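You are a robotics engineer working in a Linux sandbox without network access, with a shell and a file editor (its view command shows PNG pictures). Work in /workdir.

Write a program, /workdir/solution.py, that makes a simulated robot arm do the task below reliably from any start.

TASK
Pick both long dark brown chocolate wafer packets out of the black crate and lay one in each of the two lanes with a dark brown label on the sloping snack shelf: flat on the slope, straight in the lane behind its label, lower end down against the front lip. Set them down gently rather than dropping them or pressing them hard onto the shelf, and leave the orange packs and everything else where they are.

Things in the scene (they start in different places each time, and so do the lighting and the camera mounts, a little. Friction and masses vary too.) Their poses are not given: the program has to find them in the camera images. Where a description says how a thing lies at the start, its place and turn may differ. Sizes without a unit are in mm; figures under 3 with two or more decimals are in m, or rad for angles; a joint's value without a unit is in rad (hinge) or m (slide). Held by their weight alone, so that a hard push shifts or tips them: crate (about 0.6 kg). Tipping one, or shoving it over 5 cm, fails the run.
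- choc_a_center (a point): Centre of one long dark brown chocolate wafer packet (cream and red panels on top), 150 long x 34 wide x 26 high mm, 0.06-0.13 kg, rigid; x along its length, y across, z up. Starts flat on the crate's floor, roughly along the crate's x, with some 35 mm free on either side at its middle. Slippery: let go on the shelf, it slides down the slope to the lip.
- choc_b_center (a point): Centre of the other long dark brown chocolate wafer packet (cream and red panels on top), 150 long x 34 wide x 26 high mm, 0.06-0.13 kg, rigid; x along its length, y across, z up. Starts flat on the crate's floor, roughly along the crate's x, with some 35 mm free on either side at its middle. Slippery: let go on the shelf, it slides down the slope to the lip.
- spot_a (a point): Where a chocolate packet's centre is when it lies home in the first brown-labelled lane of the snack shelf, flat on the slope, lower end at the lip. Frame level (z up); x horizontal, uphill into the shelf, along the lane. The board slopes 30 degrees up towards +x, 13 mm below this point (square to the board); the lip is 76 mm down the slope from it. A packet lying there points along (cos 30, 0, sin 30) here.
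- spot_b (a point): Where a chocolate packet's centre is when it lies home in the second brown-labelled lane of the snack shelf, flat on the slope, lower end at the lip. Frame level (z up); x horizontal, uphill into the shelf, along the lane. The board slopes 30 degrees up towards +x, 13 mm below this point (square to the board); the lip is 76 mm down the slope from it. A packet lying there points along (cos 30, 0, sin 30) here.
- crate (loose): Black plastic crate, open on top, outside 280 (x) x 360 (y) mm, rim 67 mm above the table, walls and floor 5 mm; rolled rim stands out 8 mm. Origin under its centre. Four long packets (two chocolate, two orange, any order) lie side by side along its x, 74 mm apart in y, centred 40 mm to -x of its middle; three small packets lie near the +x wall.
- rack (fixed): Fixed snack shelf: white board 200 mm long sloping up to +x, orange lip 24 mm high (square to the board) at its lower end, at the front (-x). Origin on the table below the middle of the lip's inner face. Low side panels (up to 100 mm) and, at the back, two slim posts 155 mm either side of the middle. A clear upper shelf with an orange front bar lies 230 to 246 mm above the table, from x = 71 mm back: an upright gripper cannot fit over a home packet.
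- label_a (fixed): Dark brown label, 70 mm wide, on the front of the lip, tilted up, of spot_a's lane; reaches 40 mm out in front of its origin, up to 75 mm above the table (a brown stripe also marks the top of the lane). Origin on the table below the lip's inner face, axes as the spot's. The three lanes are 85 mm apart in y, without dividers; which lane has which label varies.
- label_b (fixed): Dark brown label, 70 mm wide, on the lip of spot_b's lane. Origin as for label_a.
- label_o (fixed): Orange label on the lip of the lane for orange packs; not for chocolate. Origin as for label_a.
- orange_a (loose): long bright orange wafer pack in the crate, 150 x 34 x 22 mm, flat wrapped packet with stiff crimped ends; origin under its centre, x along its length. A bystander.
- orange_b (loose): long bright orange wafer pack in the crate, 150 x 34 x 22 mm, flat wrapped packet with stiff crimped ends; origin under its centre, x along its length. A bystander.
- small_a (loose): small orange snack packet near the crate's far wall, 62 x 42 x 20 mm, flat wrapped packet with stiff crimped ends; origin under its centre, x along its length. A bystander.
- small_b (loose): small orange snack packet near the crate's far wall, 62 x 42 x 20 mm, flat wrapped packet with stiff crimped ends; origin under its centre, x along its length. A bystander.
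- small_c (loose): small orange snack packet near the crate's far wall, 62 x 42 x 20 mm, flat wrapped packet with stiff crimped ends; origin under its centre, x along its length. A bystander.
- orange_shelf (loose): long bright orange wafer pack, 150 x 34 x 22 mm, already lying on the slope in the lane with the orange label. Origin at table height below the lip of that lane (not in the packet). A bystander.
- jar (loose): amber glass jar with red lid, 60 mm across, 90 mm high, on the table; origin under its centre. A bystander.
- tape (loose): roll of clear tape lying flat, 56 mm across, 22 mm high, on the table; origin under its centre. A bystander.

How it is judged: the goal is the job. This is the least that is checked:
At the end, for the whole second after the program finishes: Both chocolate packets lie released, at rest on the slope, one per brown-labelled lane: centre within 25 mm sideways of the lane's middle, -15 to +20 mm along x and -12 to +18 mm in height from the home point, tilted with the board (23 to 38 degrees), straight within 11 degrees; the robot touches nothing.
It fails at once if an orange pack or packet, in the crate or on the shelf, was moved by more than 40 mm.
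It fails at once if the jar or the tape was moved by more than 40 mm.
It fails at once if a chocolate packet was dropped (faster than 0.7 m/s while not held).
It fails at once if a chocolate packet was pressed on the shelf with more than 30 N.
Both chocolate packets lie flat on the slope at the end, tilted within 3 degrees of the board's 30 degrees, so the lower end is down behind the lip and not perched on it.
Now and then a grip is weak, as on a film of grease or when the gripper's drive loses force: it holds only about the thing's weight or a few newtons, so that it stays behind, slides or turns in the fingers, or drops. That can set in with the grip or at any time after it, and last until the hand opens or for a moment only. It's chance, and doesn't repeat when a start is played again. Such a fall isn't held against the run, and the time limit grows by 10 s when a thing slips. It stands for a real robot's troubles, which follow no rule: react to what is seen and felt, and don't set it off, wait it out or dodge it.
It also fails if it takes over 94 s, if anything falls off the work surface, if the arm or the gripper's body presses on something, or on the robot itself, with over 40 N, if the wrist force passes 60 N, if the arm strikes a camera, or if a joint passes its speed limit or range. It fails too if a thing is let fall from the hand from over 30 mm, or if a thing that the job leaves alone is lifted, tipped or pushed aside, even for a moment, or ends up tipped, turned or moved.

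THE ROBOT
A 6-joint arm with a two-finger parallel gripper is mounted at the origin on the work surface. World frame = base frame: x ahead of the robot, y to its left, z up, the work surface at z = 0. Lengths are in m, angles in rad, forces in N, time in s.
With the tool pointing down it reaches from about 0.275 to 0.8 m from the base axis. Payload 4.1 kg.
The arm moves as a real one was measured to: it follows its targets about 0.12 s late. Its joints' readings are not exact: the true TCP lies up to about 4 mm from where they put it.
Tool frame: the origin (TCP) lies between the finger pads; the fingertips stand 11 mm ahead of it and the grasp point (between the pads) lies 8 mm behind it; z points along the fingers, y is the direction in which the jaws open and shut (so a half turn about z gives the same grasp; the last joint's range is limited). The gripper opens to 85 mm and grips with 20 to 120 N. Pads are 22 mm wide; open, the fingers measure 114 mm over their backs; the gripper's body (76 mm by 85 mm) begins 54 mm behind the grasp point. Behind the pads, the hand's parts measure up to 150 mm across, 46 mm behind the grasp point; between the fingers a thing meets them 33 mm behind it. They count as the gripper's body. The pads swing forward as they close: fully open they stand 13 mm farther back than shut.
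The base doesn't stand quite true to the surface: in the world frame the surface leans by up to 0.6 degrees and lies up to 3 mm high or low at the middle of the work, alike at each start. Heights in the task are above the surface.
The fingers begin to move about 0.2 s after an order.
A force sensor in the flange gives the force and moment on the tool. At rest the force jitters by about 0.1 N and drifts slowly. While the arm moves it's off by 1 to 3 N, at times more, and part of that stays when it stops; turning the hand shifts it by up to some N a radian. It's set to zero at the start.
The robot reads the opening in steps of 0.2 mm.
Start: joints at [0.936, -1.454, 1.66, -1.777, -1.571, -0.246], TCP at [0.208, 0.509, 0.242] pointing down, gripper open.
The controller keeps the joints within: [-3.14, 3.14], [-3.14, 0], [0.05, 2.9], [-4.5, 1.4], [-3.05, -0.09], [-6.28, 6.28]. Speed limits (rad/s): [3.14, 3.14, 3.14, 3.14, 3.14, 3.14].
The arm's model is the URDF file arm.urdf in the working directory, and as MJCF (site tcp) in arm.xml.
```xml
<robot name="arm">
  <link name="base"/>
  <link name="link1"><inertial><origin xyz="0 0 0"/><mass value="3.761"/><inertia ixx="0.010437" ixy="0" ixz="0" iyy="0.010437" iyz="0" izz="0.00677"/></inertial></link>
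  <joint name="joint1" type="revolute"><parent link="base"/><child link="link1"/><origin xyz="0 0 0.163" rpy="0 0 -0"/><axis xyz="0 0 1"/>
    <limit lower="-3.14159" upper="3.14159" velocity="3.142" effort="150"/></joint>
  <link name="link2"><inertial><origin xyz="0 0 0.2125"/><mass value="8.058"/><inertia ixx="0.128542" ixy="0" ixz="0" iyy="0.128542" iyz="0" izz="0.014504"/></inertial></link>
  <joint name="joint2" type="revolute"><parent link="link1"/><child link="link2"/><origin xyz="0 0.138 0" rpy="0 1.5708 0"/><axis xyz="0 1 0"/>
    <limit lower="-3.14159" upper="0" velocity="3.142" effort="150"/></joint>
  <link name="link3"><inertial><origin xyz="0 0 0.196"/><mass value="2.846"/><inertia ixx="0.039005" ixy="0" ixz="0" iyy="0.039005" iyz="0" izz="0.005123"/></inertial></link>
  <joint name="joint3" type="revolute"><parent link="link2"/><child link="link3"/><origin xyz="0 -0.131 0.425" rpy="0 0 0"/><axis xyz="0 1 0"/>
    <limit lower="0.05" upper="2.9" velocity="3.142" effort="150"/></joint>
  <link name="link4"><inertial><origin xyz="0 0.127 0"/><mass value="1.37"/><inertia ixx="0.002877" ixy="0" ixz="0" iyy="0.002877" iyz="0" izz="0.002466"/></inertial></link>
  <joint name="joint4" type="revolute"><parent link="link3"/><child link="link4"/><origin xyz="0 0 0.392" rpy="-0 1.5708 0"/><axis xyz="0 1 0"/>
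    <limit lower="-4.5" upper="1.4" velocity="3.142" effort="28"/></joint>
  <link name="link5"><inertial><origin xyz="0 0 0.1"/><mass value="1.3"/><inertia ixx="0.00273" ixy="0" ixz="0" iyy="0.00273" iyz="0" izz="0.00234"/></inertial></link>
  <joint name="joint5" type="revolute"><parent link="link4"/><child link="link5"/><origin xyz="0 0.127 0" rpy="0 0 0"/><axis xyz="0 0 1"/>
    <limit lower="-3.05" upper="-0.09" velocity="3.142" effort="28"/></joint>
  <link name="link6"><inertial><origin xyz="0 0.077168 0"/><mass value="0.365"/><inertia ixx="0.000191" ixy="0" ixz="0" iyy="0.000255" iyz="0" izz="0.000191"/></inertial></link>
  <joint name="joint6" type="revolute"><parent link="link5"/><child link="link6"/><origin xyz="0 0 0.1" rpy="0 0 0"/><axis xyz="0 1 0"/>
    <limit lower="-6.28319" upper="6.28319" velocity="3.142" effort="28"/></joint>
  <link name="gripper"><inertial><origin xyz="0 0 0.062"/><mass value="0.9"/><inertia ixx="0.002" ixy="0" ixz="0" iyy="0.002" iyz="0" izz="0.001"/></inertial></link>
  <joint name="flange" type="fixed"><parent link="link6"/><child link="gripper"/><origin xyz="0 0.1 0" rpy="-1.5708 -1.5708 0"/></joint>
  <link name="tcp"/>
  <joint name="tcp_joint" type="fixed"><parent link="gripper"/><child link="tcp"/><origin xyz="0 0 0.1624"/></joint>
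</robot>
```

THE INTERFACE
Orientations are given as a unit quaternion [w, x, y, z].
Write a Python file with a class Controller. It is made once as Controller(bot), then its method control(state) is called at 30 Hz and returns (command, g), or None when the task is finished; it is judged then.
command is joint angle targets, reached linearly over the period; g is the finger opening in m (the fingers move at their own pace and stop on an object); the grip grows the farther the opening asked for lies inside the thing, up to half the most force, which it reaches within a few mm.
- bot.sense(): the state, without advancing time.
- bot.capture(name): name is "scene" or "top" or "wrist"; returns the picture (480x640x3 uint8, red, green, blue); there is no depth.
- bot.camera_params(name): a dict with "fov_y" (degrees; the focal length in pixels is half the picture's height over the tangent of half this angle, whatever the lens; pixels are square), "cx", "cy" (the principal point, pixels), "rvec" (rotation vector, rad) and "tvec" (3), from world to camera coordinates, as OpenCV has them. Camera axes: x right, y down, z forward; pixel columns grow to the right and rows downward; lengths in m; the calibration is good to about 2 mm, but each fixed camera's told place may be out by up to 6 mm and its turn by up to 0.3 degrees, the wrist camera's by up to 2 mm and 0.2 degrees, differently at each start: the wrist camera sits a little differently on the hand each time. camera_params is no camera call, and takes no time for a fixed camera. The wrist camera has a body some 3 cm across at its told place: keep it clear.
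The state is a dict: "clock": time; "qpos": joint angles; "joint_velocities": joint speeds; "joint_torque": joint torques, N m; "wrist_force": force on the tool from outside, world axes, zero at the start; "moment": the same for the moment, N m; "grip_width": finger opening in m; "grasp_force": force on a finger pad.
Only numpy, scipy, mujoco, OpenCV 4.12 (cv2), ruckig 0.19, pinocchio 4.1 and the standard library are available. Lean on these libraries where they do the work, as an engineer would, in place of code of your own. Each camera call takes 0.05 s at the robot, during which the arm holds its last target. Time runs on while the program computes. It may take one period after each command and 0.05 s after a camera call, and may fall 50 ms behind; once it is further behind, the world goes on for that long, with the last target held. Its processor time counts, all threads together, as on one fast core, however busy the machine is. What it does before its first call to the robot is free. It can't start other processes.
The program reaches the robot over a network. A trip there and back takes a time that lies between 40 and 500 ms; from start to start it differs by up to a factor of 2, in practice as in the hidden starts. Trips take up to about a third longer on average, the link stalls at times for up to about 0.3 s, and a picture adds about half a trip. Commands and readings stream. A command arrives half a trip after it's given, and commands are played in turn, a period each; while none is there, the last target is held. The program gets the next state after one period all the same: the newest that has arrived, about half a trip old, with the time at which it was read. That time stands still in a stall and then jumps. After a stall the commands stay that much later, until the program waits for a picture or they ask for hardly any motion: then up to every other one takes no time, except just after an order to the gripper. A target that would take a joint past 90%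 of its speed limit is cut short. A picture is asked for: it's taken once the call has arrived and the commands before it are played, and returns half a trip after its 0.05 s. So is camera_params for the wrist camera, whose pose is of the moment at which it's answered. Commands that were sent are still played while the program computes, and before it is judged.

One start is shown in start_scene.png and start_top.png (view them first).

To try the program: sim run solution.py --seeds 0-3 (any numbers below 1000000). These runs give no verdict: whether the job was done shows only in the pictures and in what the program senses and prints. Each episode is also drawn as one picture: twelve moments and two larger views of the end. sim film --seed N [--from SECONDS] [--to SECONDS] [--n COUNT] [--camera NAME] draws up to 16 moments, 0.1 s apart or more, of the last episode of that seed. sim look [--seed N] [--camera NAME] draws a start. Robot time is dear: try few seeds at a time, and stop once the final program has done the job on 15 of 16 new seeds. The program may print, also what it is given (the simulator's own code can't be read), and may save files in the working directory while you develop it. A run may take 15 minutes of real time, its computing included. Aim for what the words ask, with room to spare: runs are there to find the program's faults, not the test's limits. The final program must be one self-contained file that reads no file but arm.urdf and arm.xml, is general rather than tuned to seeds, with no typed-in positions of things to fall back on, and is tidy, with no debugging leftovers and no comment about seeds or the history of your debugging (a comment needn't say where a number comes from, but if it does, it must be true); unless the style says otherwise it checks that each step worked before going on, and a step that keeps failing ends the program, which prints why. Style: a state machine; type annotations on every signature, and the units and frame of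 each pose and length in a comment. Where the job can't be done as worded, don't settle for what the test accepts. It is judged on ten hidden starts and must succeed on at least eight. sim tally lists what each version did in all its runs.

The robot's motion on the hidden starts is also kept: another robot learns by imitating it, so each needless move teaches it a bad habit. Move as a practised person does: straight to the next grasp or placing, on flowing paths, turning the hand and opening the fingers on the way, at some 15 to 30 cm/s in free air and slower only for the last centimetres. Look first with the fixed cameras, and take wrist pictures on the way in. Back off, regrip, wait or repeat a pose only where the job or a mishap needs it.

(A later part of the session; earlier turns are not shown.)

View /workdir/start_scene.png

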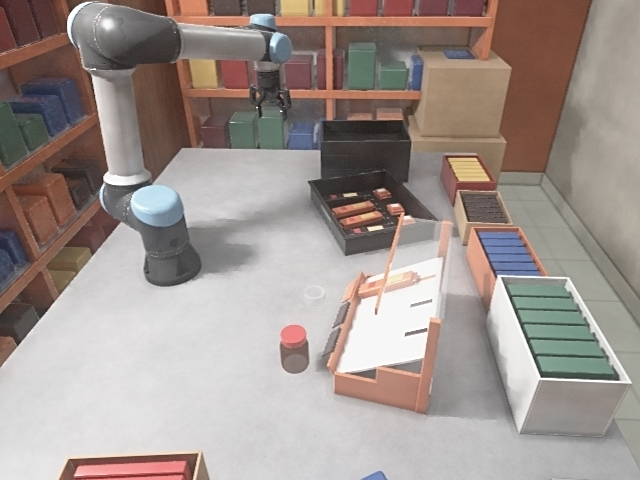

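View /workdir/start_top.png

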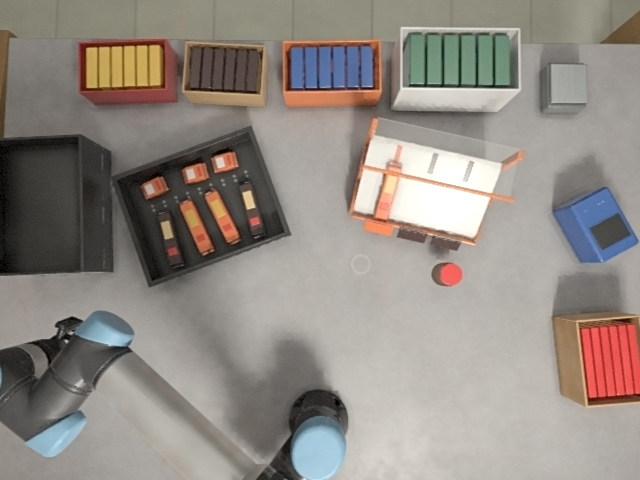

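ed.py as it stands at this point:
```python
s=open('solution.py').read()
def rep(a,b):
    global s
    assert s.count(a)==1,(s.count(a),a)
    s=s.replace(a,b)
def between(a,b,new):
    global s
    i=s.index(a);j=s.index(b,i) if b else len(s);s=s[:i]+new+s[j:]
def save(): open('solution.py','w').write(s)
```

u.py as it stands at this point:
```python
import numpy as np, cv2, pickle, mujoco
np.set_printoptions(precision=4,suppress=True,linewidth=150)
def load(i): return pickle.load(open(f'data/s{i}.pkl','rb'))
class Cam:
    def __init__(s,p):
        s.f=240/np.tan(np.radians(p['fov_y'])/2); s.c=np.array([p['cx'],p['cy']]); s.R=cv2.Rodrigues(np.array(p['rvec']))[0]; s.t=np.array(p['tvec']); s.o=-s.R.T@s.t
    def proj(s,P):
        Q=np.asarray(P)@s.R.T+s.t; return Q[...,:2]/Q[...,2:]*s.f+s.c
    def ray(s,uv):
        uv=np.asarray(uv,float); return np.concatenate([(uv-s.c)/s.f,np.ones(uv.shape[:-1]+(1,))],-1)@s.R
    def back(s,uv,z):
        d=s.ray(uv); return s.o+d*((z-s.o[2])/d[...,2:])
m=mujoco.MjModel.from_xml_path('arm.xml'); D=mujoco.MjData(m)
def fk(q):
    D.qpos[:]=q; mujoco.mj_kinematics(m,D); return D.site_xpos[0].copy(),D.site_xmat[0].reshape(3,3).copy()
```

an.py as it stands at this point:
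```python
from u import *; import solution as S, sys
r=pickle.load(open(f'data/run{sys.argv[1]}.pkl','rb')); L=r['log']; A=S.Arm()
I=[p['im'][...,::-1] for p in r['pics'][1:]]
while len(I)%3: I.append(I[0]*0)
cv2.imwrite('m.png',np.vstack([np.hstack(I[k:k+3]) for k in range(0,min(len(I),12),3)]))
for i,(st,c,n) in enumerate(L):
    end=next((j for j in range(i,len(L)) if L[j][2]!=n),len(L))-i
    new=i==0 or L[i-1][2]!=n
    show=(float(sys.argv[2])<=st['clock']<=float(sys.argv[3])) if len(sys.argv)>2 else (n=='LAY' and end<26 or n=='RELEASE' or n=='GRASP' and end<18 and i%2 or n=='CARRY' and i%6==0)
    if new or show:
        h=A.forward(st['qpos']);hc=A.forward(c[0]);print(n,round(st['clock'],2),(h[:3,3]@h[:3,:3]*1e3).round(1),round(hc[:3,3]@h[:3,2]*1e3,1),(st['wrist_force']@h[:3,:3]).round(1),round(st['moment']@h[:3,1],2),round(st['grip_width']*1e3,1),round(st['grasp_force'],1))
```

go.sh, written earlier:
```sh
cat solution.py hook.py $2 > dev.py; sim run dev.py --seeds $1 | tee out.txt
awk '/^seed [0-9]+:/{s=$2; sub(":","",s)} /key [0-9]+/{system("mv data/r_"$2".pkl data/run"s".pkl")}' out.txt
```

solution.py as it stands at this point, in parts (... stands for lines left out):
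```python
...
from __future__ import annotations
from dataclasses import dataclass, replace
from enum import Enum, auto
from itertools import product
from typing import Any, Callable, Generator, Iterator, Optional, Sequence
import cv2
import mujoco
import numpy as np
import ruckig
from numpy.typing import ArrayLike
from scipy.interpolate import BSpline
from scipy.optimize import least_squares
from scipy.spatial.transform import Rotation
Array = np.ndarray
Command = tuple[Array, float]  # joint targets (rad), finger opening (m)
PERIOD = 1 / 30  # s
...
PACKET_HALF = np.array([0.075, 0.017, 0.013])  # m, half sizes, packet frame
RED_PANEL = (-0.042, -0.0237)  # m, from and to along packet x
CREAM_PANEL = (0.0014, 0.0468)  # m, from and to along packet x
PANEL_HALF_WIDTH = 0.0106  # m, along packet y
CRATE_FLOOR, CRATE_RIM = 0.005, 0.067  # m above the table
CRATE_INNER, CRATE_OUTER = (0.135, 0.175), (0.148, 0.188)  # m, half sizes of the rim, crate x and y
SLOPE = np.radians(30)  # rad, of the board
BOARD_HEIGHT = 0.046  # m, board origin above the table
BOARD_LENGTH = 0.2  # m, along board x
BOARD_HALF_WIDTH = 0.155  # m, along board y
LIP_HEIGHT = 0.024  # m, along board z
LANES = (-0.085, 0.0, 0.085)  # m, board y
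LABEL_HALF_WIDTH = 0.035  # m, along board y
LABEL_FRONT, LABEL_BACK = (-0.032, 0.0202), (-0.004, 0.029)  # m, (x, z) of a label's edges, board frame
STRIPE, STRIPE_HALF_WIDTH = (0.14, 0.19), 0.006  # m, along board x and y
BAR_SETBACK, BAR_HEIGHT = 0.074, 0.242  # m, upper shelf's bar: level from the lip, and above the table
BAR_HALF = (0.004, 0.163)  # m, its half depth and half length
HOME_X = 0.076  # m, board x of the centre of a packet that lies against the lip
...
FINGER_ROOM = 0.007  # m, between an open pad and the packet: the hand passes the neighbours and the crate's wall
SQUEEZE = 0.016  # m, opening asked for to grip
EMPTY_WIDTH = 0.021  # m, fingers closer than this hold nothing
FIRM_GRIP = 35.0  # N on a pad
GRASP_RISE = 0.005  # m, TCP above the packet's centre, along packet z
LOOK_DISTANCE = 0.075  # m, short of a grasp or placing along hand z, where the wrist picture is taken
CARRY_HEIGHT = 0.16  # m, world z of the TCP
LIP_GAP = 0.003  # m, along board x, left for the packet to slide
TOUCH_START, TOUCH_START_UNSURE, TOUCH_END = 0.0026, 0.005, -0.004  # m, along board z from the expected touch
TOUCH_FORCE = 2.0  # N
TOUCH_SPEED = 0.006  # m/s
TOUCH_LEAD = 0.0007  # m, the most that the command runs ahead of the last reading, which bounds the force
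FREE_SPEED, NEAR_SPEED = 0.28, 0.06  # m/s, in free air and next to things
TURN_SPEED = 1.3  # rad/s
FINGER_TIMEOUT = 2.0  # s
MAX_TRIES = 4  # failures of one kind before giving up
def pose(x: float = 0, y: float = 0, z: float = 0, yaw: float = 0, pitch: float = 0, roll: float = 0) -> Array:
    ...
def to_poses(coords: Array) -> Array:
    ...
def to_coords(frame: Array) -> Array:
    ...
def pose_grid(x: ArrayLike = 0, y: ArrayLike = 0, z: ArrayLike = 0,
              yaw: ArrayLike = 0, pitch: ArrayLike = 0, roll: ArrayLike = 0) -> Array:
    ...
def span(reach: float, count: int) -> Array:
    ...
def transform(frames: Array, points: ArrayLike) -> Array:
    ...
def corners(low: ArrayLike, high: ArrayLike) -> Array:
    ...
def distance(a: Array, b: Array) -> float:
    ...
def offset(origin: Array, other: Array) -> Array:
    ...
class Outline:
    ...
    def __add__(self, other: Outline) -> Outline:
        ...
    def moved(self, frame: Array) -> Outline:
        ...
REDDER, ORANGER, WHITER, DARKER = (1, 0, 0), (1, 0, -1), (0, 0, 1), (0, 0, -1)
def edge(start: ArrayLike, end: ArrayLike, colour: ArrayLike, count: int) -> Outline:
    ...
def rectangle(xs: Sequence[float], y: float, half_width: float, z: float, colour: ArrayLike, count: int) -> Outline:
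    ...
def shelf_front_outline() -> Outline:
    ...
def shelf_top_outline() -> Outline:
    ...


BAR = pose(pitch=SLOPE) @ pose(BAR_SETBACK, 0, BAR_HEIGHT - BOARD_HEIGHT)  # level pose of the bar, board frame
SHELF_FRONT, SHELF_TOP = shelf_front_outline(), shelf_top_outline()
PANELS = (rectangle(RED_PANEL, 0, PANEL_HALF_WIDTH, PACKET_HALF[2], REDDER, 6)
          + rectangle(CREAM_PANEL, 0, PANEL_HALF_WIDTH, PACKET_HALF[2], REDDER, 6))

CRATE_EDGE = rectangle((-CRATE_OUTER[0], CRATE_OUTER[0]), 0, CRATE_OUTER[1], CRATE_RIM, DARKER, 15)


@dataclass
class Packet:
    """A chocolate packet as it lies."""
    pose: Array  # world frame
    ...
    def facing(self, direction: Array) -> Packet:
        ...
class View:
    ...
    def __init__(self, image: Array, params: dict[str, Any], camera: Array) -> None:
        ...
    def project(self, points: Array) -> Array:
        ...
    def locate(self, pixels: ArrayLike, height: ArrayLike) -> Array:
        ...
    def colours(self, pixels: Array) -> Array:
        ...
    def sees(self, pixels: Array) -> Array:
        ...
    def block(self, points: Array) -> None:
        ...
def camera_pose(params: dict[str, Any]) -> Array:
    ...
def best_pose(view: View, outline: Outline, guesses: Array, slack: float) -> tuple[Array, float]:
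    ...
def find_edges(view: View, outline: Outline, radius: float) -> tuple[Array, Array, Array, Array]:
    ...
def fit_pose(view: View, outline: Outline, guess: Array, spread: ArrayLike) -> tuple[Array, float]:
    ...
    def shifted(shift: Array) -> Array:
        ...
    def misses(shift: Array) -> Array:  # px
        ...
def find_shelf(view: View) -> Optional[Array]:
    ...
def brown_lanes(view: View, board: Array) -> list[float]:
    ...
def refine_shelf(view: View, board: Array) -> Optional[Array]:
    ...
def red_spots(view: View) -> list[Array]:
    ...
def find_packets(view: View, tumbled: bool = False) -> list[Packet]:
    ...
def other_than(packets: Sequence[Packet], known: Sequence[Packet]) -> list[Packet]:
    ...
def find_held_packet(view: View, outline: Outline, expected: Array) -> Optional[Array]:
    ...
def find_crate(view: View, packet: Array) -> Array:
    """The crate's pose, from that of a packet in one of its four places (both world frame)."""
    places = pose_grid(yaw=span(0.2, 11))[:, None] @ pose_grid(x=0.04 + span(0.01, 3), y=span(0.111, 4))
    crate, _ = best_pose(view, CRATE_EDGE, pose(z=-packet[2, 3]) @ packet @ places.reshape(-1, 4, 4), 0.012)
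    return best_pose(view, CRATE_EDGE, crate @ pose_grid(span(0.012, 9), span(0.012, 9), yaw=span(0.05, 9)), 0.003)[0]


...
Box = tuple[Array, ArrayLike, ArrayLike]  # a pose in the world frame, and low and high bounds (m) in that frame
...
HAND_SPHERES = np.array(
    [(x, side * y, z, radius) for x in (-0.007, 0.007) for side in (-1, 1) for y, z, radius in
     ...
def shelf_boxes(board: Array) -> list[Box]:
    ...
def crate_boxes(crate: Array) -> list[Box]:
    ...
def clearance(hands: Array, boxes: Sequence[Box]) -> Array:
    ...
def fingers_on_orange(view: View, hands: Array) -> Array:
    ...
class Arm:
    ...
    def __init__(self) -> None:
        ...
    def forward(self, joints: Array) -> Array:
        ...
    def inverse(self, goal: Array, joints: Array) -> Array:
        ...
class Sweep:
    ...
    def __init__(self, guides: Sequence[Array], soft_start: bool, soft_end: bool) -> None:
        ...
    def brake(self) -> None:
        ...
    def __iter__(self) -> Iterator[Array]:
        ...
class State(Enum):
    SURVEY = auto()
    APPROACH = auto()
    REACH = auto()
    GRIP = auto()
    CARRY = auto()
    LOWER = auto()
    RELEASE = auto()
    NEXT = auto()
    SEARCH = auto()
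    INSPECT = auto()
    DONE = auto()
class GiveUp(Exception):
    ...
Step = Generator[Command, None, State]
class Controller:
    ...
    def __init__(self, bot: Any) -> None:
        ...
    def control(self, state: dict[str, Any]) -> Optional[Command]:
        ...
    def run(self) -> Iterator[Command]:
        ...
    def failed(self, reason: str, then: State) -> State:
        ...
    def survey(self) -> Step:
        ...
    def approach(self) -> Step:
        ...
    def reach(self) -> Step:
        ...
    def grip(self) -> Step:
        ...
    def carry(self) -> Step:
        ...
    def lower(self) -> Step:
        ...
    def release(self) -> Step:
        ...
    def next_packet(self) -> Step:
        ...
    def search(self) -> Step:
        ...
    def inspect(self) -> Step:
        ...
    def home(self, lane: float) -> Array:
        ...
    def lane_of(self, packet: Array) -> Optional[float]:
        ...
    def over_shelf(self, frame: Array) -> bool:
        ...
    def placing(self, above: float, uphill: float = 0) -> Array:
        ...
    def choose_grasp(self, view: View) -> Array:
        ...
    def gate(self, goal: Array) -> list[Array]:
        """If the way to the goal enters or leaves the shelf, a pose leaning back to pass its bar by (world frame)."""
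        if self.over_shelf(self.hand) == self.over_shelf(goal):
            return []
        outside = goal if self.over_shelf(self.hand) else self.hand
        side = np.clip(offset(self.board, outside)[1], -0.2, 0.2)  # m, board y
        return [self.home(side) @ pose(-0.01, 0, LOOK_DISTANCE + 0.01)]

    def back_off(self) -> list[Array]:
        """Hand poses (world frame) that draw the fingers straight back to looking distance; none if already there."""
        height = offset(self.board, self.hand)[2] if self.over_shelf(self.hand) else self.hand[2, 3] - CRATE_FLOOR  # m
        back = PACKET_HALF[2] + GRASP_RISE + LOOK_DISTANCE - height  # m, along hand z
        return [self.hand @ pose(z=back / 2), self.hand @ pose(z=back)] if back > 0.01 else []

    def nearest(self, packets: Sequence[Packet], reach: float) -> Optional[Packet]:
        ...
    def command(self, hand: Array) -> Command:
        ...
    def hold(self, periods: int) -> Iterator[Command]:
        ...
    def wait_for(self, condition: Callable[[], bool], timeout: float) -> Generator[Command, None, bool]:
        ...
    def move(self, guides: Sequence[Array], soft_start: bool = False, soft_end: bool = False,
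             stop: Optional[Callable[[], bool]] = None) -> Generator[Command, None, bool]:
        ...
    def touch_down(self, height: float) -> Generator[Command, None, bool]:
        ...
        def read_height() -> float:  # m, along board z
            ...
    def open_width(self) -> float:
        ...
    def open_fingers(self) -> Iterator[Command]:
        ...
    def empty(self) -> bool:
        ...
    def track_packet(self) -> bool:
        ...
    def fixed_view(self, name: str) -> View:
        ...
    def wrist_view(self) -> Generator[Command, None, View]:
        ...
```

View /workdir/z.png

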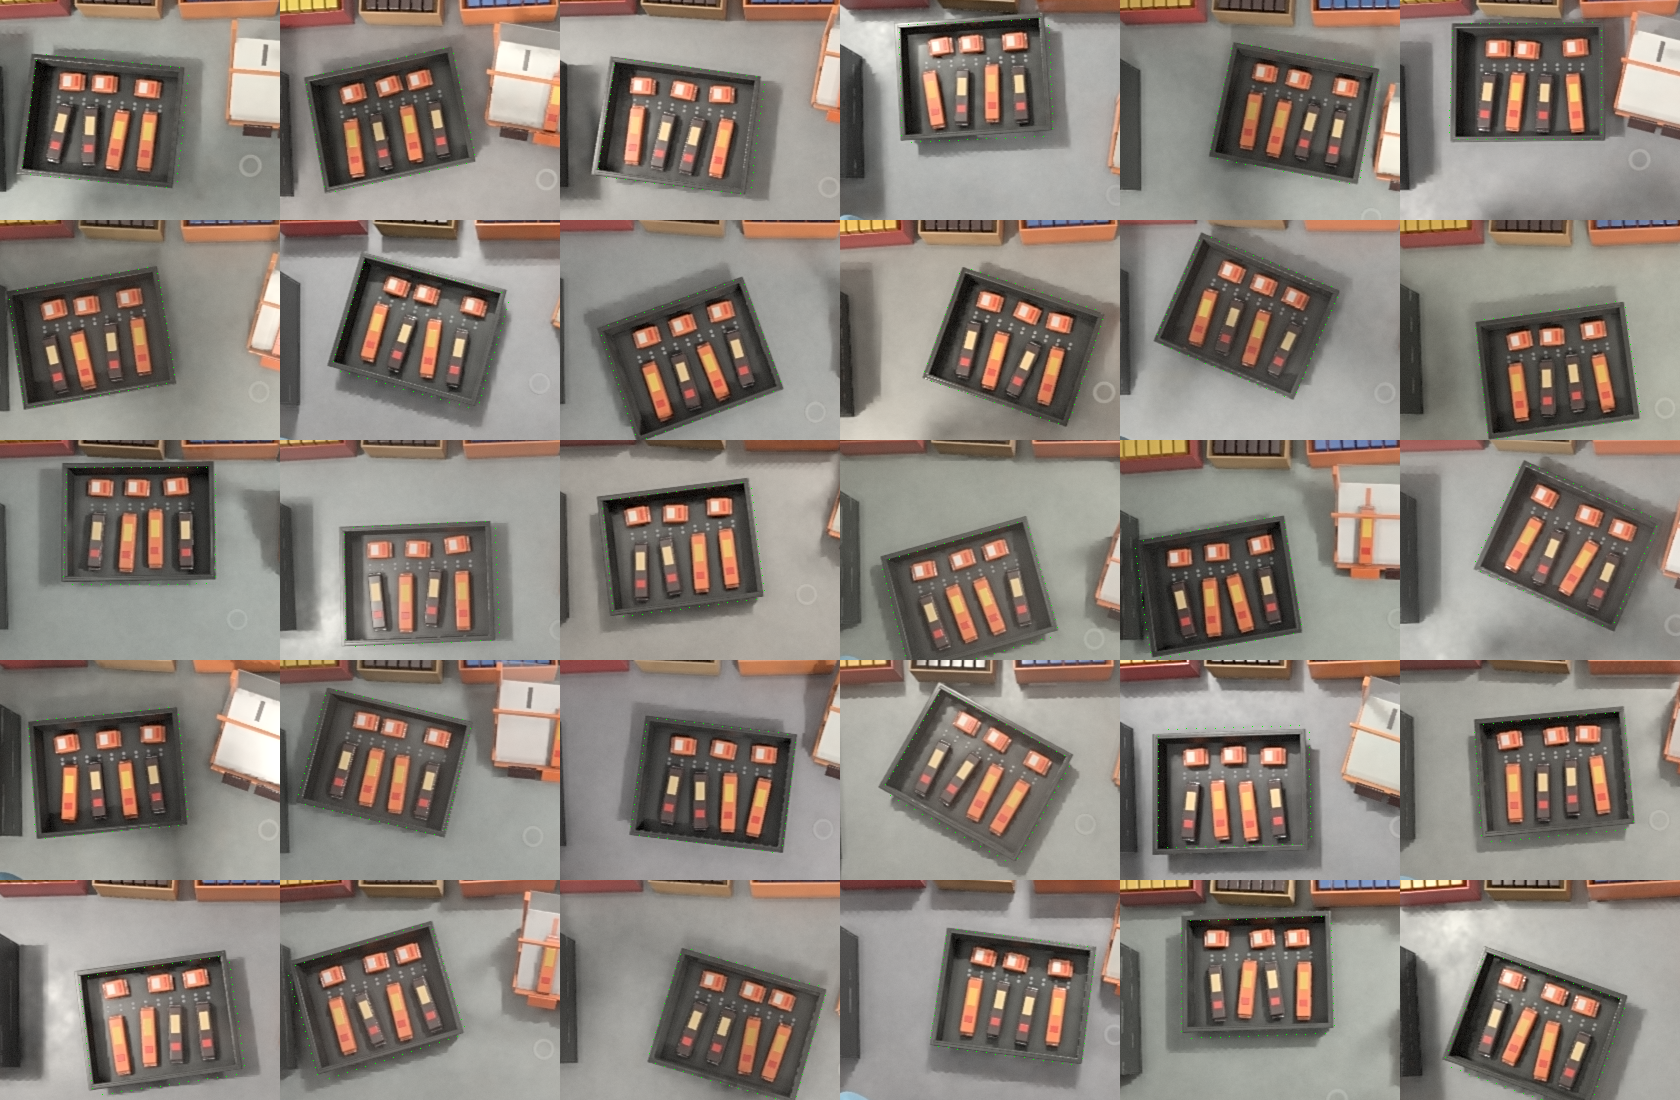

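```bash
cd /workdir; python - <<'E'
from ed import *
rep("CRATE_EDGE = rectangle((-CRATE_OUTER[0], CRATE_OUTER[0]), 0, CRATE_OUTER[1], CRATE_RIM, DARKER, 15)",
"""CRATE_EDGE = (rectangle(span(CRATE_OUTER[0], 2), 0, CRATE_OUTER[1], CRATE_RIM, DARKER, 12)
              + rectangle(span(CRATE_INNER[0], 2), 0, CRATE_INNER[1], CRATE_RIM, DARKER, 8))""")
rep("""    return best_pose(view, CRATE_EDGE, crate @ pose_grid(span(0.012, 9), span(0.012, 9), yaw=span(0.05, 9)), 0.003)[0]
""","""    nearby = pose_grid(span(0.018, 11), span(0.018, 11), yaw=span(0.05, 7))
    crate, _ = best_pose(view, CRATE_EDGE, crate @ nearby, 0.003)
    return fit_pose(view, CRATE_EDGE, crate, (0.005, 0.005, 0.0005, 0.001, 0.001, 0.02))[0]
""")
between("        side = np.clip(offset(self.board, outside)","    def back_off",'''        level = self.board @ pose(pitch=SLOPE)
        depth, side = offset(level, outside)[:2]  # m, behind the lip and along it
        gate = self.home(np.clip(side, -0.2, 0.2)) @ pose(-0.01, 0, LOOK_DISTANCE + 0.01)
        return [pose(*-np.clip(0.5 * depth, 0, 0.06) * level[:3, 0]) @ gate]

''')
save()
E
python t3.py
cat > drop.py <<'E'
_C=Controller
PLAN={93825:[('CARRY',32),('LOWER',1)],198522:[('CARRY',48),('LOWER',14)],32674:[('CARRY',55),('CARRY',25)],47890:[('CARRY',3),('CARRY',38)]}
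class Controller(_C):
    cnt=None
    def tamper(s,st,r):
        if s.cnt is None: s.cnt=[0,0]
        k=min(len(s.laid),1); name,n=PLAN[s.key][k]
        if s.name==name or s.cnt[k]>=n: s.cnt[k]+=1
        return (r[0],0.042) if n<=s.cnt[k]<n+5 else r
E
sh go.sh 1-4 drop.py
```

```text
0 [366  55  -4  32  22 115  27  55  69  32  28 115] 1.72 2.2
1 [228  55  66  32  23 115  27  55   8  32  22 115] 1.69 2.26
2 [354  55  66  32  23 115  27  55  64  32  20 115] 1.79 2.09
3 [327  55  70  32  26 115  27  55   4  32  23 115] 1.75 2.5
4 [112  55  70  32  27 115  20  22   6  32  25 115] 1.48 2.52
5 [276  55   6  32  25 115  27  55  64  32  20 115] 1.68 2.2
6 [444  55   6  32  15 115  27  55  67  32  24 115] 1.59 2.28
7 [354  55  64  32  20 115  27  55   8  32  20 115] 1.6 2.11
8 [344  55  66  32  22 115  27  55   7  32  29 115] 1.7 2.38
9 [343  55   4  32  21 115  27  55  62  32  18 115] 1.68 2.34
10 [388  55  69  32  26 115  27  55   3  32  24 115] 1.56 2.22
11 [369  55  69  32  27 115  27  55  70  32  31 115] 1.84 2.24
12 [407  55  -1  32  28 115  27  55   8  32  25 115] 1.67 2.15
13 [415  55  12  32  25 115  27  55  70  32  29 115] 1.66 2.37
14 [454  55   1  32  17 115  27  55  66  32  22 115] 1.71 2.04
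15 [370  55   8  32  23 115  27  55   6  32  25 115] 1.59 2.45
16 [353  55  12  32  26 115  27  55   4  32  26 115] 1.56 2.24
17 [240  55  61  32  17 115  27  55   2  32  17 115] 1.45 2.27
18 [266  55  70  32  30 115  27  55  10  32  29 115] 1.73 2.2
19 [330  55   4  32  23 115  27  55  10  32  22 115] 1.65 2.11
20 [345  55   6  32  30 115  27  55  67  32  22 115] 1.81 2.09
21 [418  55   9  32  21 115  27  55  70  32  29 115] 1.48 2.18
22 [367  55  10  32  19 115  27  55   6  32  18 115] 1.66 2.24
23 [288  55  63  32  19 115  27  55  69  32  28 115] 1.8 2.05
24 [216  55  69  32  25 115  27  55   4  32  24 115] 1.82 2.42
25 [328  55  62  32  23 115  27  55  23  32  19 115] 1.65 2.16
26 [336  55   5  32  25 115  27  55  70  32  30 115] 1.69 2.27
27 [253  55  70  32  29 115  27  55  66  32  22 115] 1.6 2.07
28 [430  55   7  32  31 115  27  55  73  32  34 115] 1.77 2.48
29 [496  55   0  32  27 115  27  55   6  32  19 115] 1.77 2.35
30 [341  55  71  32  33 115  27  55  69  32  25 115] 1.77 2.13
31 [167  55  70  32  28 115  27  38   4  32  24 115] 1.84 2.42
32 [413  55  69  32  30 115  27  55  11  32  29 115] 1.7 2.31
33 [468  55  67  32  23 115  27  55   0  32  28 115] 1.51 2.14
seed 1: ran (12.71 s, 0.53 s of it while the program computed)
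  peaks (forces smoothed over 0.04 s; joint_speed as a share of its limit): {'wrist_N': 6.72, 'joint_speed': 0.53}
  printed:
    key 93825
    7.1 s: the packet slipped out; next SEARCH.
    7.7 s: the stray packet is not seen; next SEARCH.
    8.7 s: the stray packet is not seen; next SEARCH.
    9.7 s: the stray packet is not seen; next SEARCH.
    Giving up in SEARCH: the stray packet is not seen (4 times).
seed 2: stopped at 26.86 s: the force at the wrist passed 60 N (26.86 s, 0.71 s of it while the program computed)
  peaks (forces smoothed over 0.04 s; joint_speed as a share of its limit): {'wrist_N': 61.07, 'joint_speed': 0.56}
  printed:
    key 198522
    6.9 s: the packet slipped out; next SEARCH.
    26.7 s: the grip gave way; next CARRY.
seed 3: ran (16.6 s, 0.98 s of it while the program computed)
  peaks (forces smoothed over 0.04 s; joint_speed as a share of its limit): {'wrist_N': 11.78, 'joint_speed': 0.55}
  printed:
    key 32674
    7.2 s: the packet slipped out; next SEARCH.
    13.9 s: the packet is not seen in the fingers; next LOWER.
    14.3 s: the packet is not seen in the fingers; next LOWER.
    14.7 s: the packet is not seen in the fingers; next LOWER.
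    Giving up in LOWER: the packet is not seen in the fingers (4 times).
seed 4: ran (27.72 s, 0.79 s of it while the program computed)
  peaks (forces smoothed over 0.04 s; joint_speed as a share of its limit): {'wrist_N': 8.31, 'joint_speed': 0.48}
  printed:
    key 47890
    19.8 s: the packet slipped out; next SEARCH.
    22.2 s: the stray packet is not seen from above; next SEARCH.
    22.8 s: the stray packet is not seen; next SEARCH.
    23.8 s: the stray packet is not seen; next SEARCH.
    24.8 s: the stray packet is not seen; next SEARCH.
    Giving up in SEARCH: the stray packet is not seen (4 times).
seed 1 drawn, picture: /workdir/pics/film_16_1.png
seed 2 drawn, picture: /workdir/pics/film_16_2.png
seed 3 drawn, picture: /workdir/pics/film_16_3.png
seed 4 drawn, picture: /workdir/pics/film_16_4.png
4 run
mv: cannot stat 'data/r_198522.pkl': No such file or directory
```

```bash
cd /workdir; cat > show.py <<'E'
from u import *; import sys
I=[]
for a in sys.argv[1:]:
    s,ks=a.split(':'); r=pickle.load(open(f'data/{s}.pkl','rb')); print(s,[(i,p['n'],round(p['st']['clock'],1)) for i,p in enumerate(r['pics'])])
    I+=[r['pics'][int(k)]['im'][...,::-1] for k in ks.split(',')]
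while len(I)%3: I.append(I[0]*0)
cv2.imwrite('m.png',np.vstack([np.hstack(I[k:k+3]) for k in range(0,len(I),3)]))
E
for s in 1 3 4; do cp data/run$s.pkl data/dropA$s.pkl; done; python show.py dropA1:2,4,5 dropA3:2,3,4,-1 dropA4:5,6,7,-2,-1; sim film --seed 2 --from 25.3 --to 26.86 --n 16 --camera wrist
```

View /workdir/m.png

```text
dropA1 [(0, 'top', 0.6), (1, 'wrist', 3.3), (2, 'wrist', 7.7), (3, 'top', 8.2), (4, 'wrist', 8.7), (5, 'top', 9.2), (6, 'wrist', 9.7), (7, 'top', 10.2), (8, 'wrist', 10.8), (9, 'top', 11.3)]
dropA3 [(0, 'top', 0.4), (1, 'wrist', 2.9), (2, 'wrist', 7.6), (3, 'wrist', 9.3), (4, 'wrist', 13.9), (5, 'wrist', 14.3), (6, 'wrist', 14.7), (7, 'wrist', 15.2)]
dropA4 [(0, 'top', 0.6), (1, 'wrist', 3.6), (2, 'wrist', 8.0), (3, 'wrist', 13.4), (4, 'wrist', 15.9), (5, 'wrist', 19.8), (6, 'wrist', 20.3), (7, 'top', 20.9), (8, 'wrist', 22.2), (9, 'wrist', 22.8), (10, 'top', 23.3), (11, 'wrist', 23.8), (12, 'top', 24.3), (13, 'wrist', 24.8), (14, 'top', 25.3), (15, 'wrist', 25.8), (16, 'top', 26.3)]
picture: /workdir/pics/part_0_2.png
```

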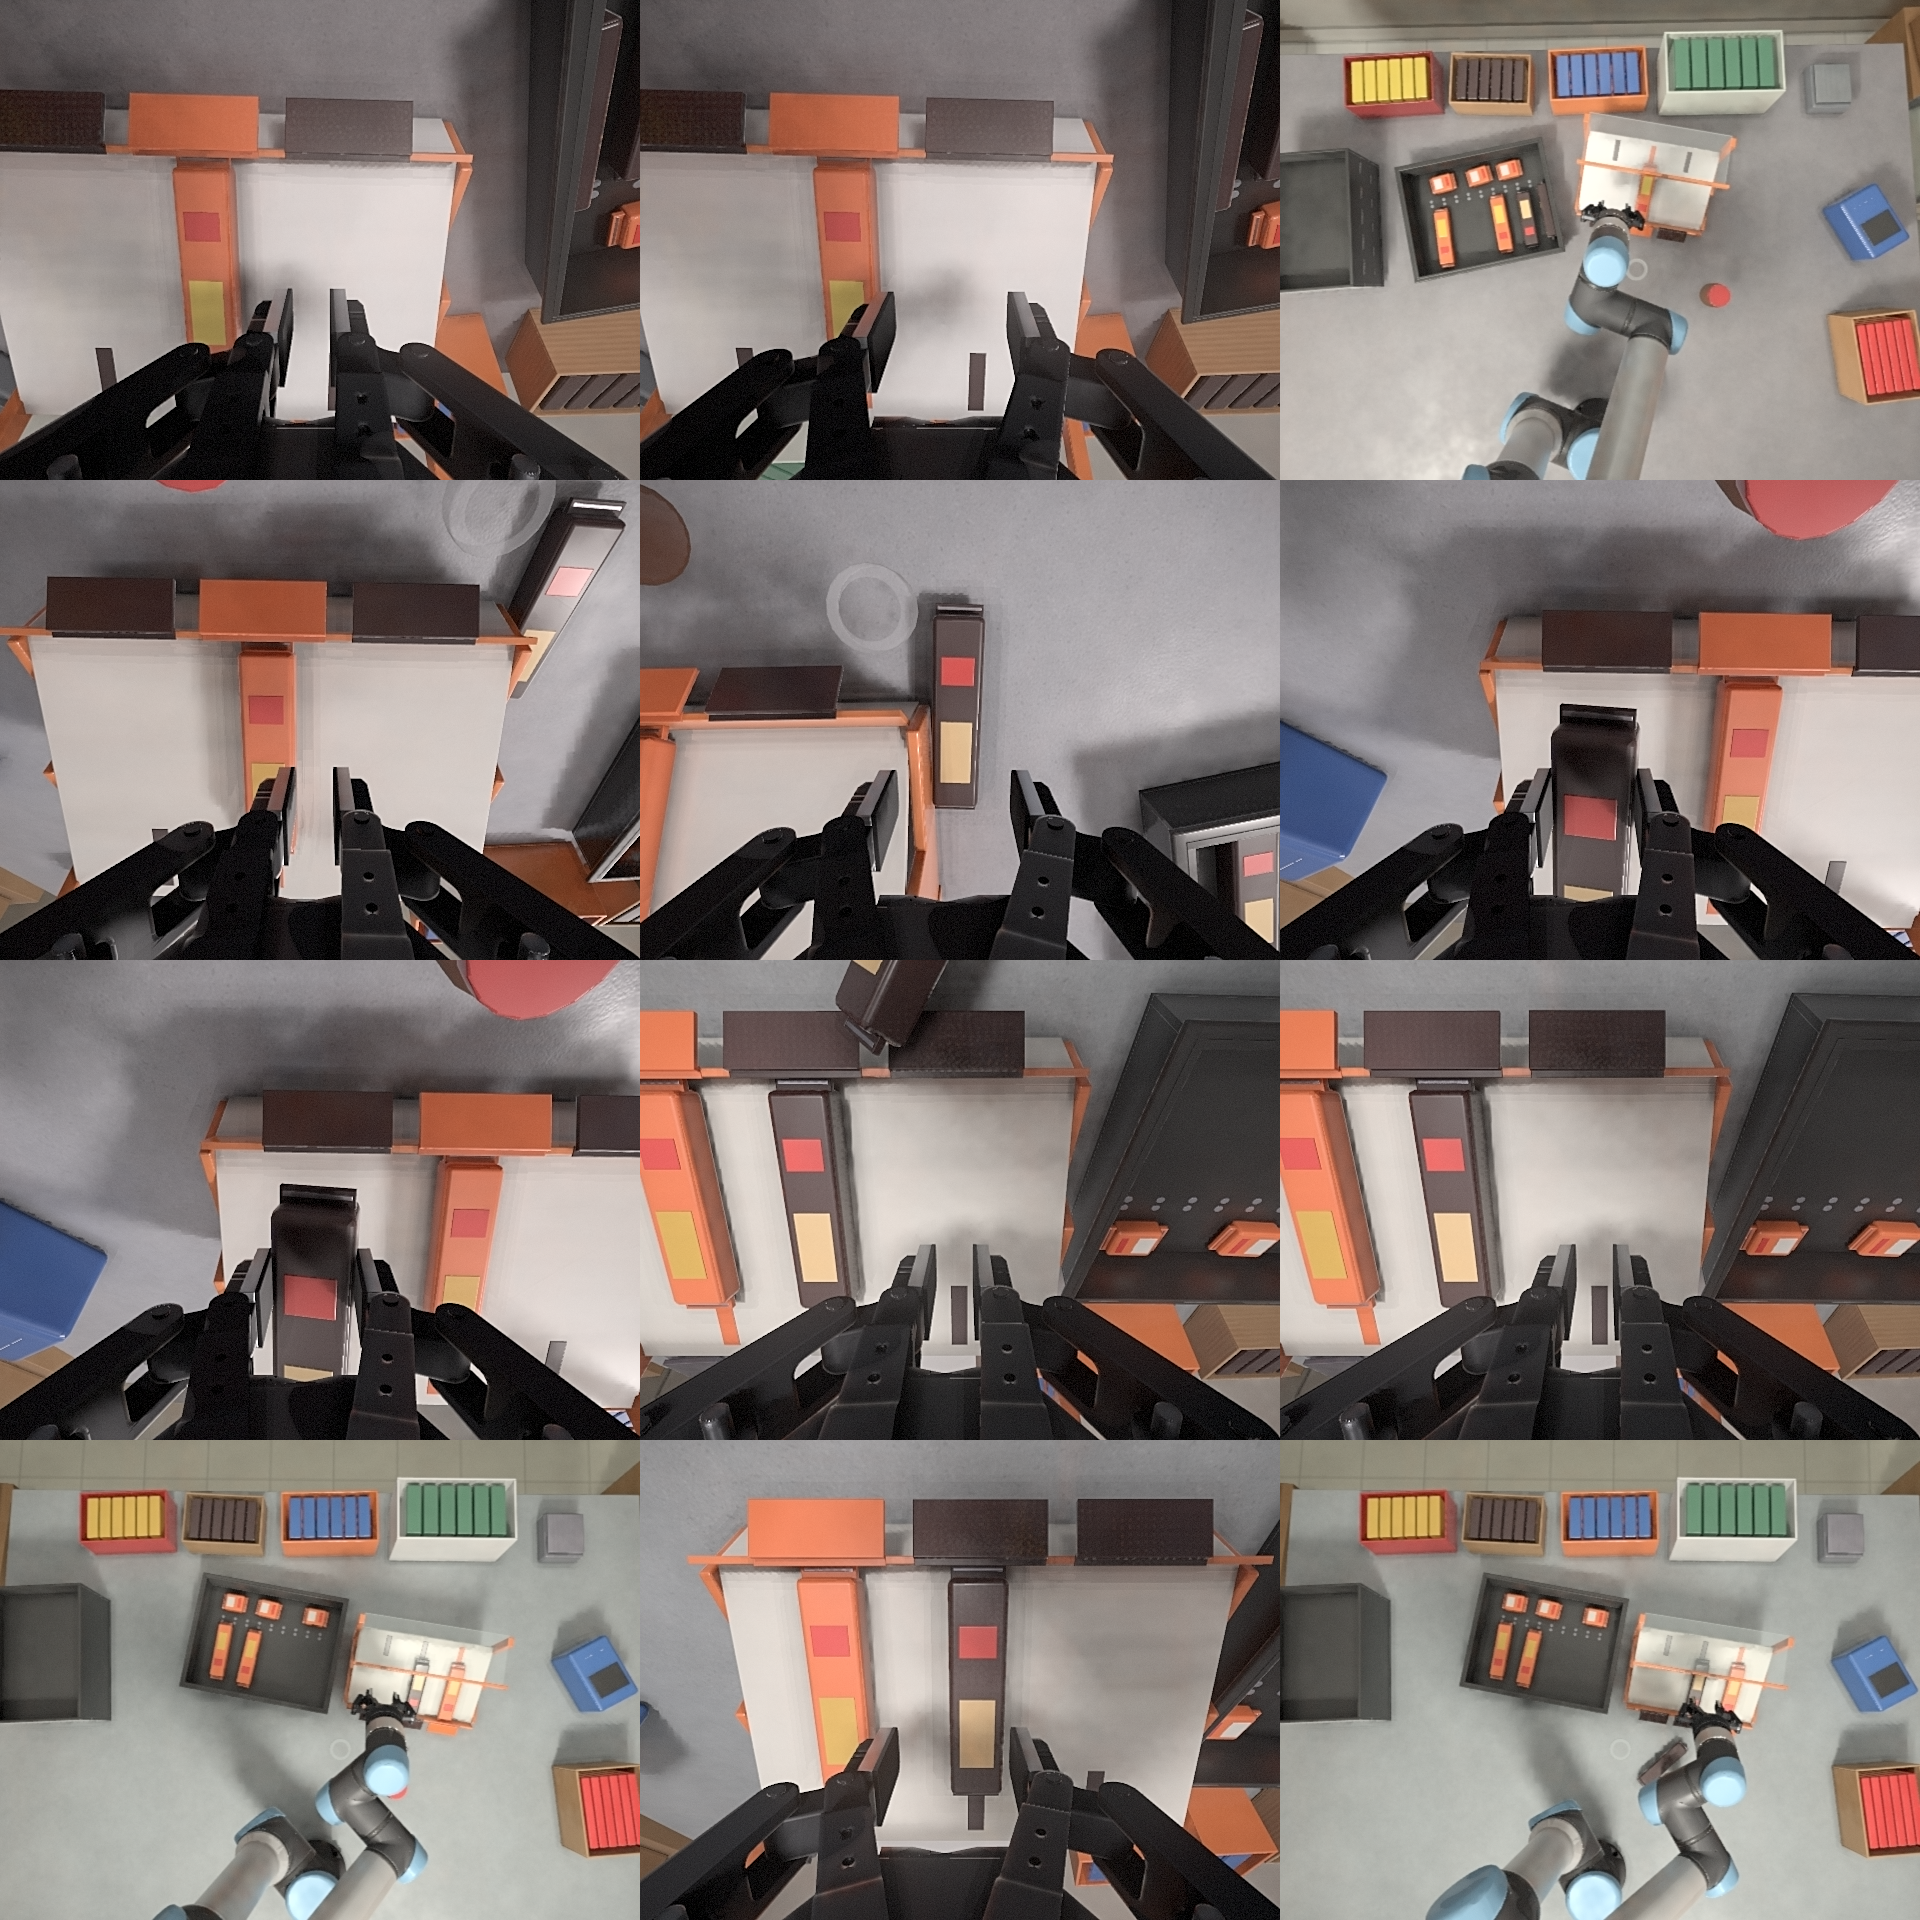

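View /workdir/pics/part_0_2.png

```bash
cd /workdir; python an.py 3 10.3 11.6 | tail -42 | awk 'NR%3==0'; python - <<'E'
from u import *; from solution import *
r=pickle.load(open('data/dropA3.pkl','rb'))
for k in (3,4): v=r['pics'][k]['vars']; print(to_coords(v['held']),to_coords(v['pp']))
for s,k in (('dropA1',5),('dropA4',-1)):
    im=pickle.load(open(f'data/{s}.pkl','rb'))['pics'][k]['im']
    print(im[215,250:275:2].tolist() if s=='dropA1' else im[280,370:400:2].tolist(), np.median(im.reshape(-1,3),0))
E
```

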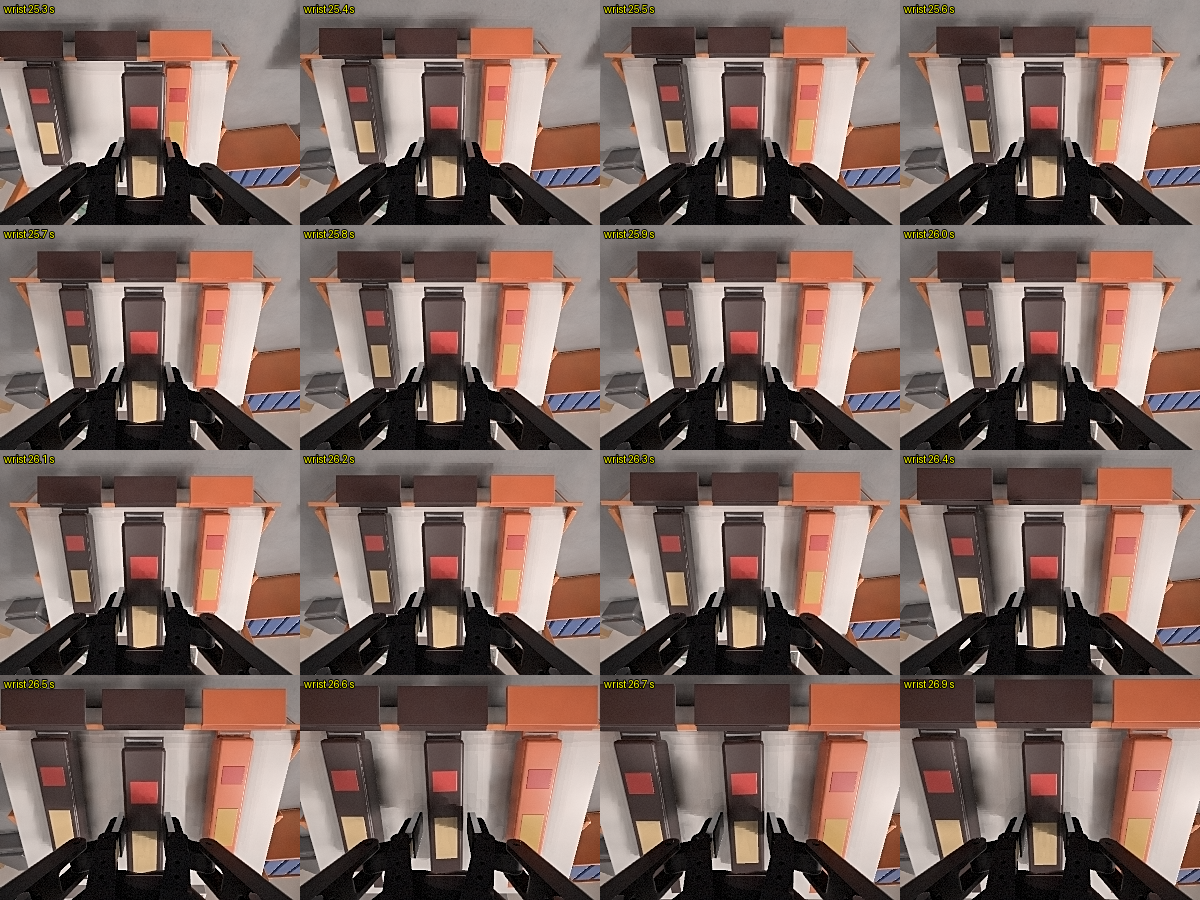

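```text
REACH 10.32 [394.5   8.9 103.6] 42.0 [-3.9 -1.5  0.5] 0.15 48.1 0.0
REACH 10.43 [387.1  11.5  80.7] 32.4 [-4.2 -1.4 -1.6] 0.11 48.1 0.0
REACH 10.53 [385.1  12.3  58.5] 27.4 [-3.  -0.6 -1.3] 0.03 48.1 0.0
REACH 10.62 [384.6  12.5  42.8] 24.6 [-2.2 -1.3 -2.9] 0.02 48.1 0.0
REACH 10.72 [384.4  12.6  33. ] 23.8 [-1.2 -0.3 -1.9] 0.01 48.1 0.0
GRIP 10.83 [384.4  12.6  27.1] 23.6 [-2.8 -0.2 -0.4] 0.02 48.1 0.0
GRIP 10.93 [384.5  12.6  24.6] 23.6 [-2.5 -0.7 -0.3] 0.02 48.1 0.0
GRIP 11.03 [384.5  12.6  23.7] 23.5 [-2.1 -0.7 -0.4] 0.03 48.1 0.0
GRIP 11.12 [384.5  12.5  23.5] 23.5 [-2.  -0.5 -0.3] 0.01 48.1 0.0
GRIP 11.22 [384.6  12.5  23.4] 23.4 [-2.3 -1.  -0. ] 0.03 41.0 0.3
CARRY 11.32 [385.1  12.3  23.2] 22.9 [-3.2 -2.6  9.6] 0.38 33.6 57.5
CARRY 11.42 [385.1  12.4  23.2] 23.9 [-2.8 -2.7  9.4] 0.28 33.6 57.5
CARRY 11.53 [385.1  12.4  23.2] 27.2 [-2.5 -2.4  8.8] 0.22 33.6 57.5
LOWER 13.53 [ 429.2 -272.7  -75.6] -75.8 [-3.5 -2.8 -2.4] 1.01 33.6 57.9
[ 0.     0.    -0.005  0.     0.     0.   ] [ 0.4189 -0.0674  0.0162 -0.1575  0.0156  0.0812]
[ 0.0375  0.     -0.0055  0.      0.      0.    ] [ 0.4063 -0.3275  0.1625 -0.1286 -0.5225  0.0002]
[[239, 215, 180], [107, 90, 73], [49, 40, 34], [47, 44, 41], [57, 55, 52], [73, 69, 65], [83, 74, 70], [110, 96, 91], [108, 92, 87], [107, 92, 87], [101, 88, 83], [86, 77, 72], [101, 96, 91]] [155. 148. 141.]
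[[70, 62, 58], [59, 50, 45], [55, 45, 41], [63, 53, 49], [60, 49, 45], [60, 48, 44], [62, 49, 45], [62, 49, 45], [59, 49, 44], [131, 125, 119], [138, 134, 128], [138, 134, 128], [97, 92, 87], [40, 36, 33], [58, 56, 54]] [156. 151. 145.]
```

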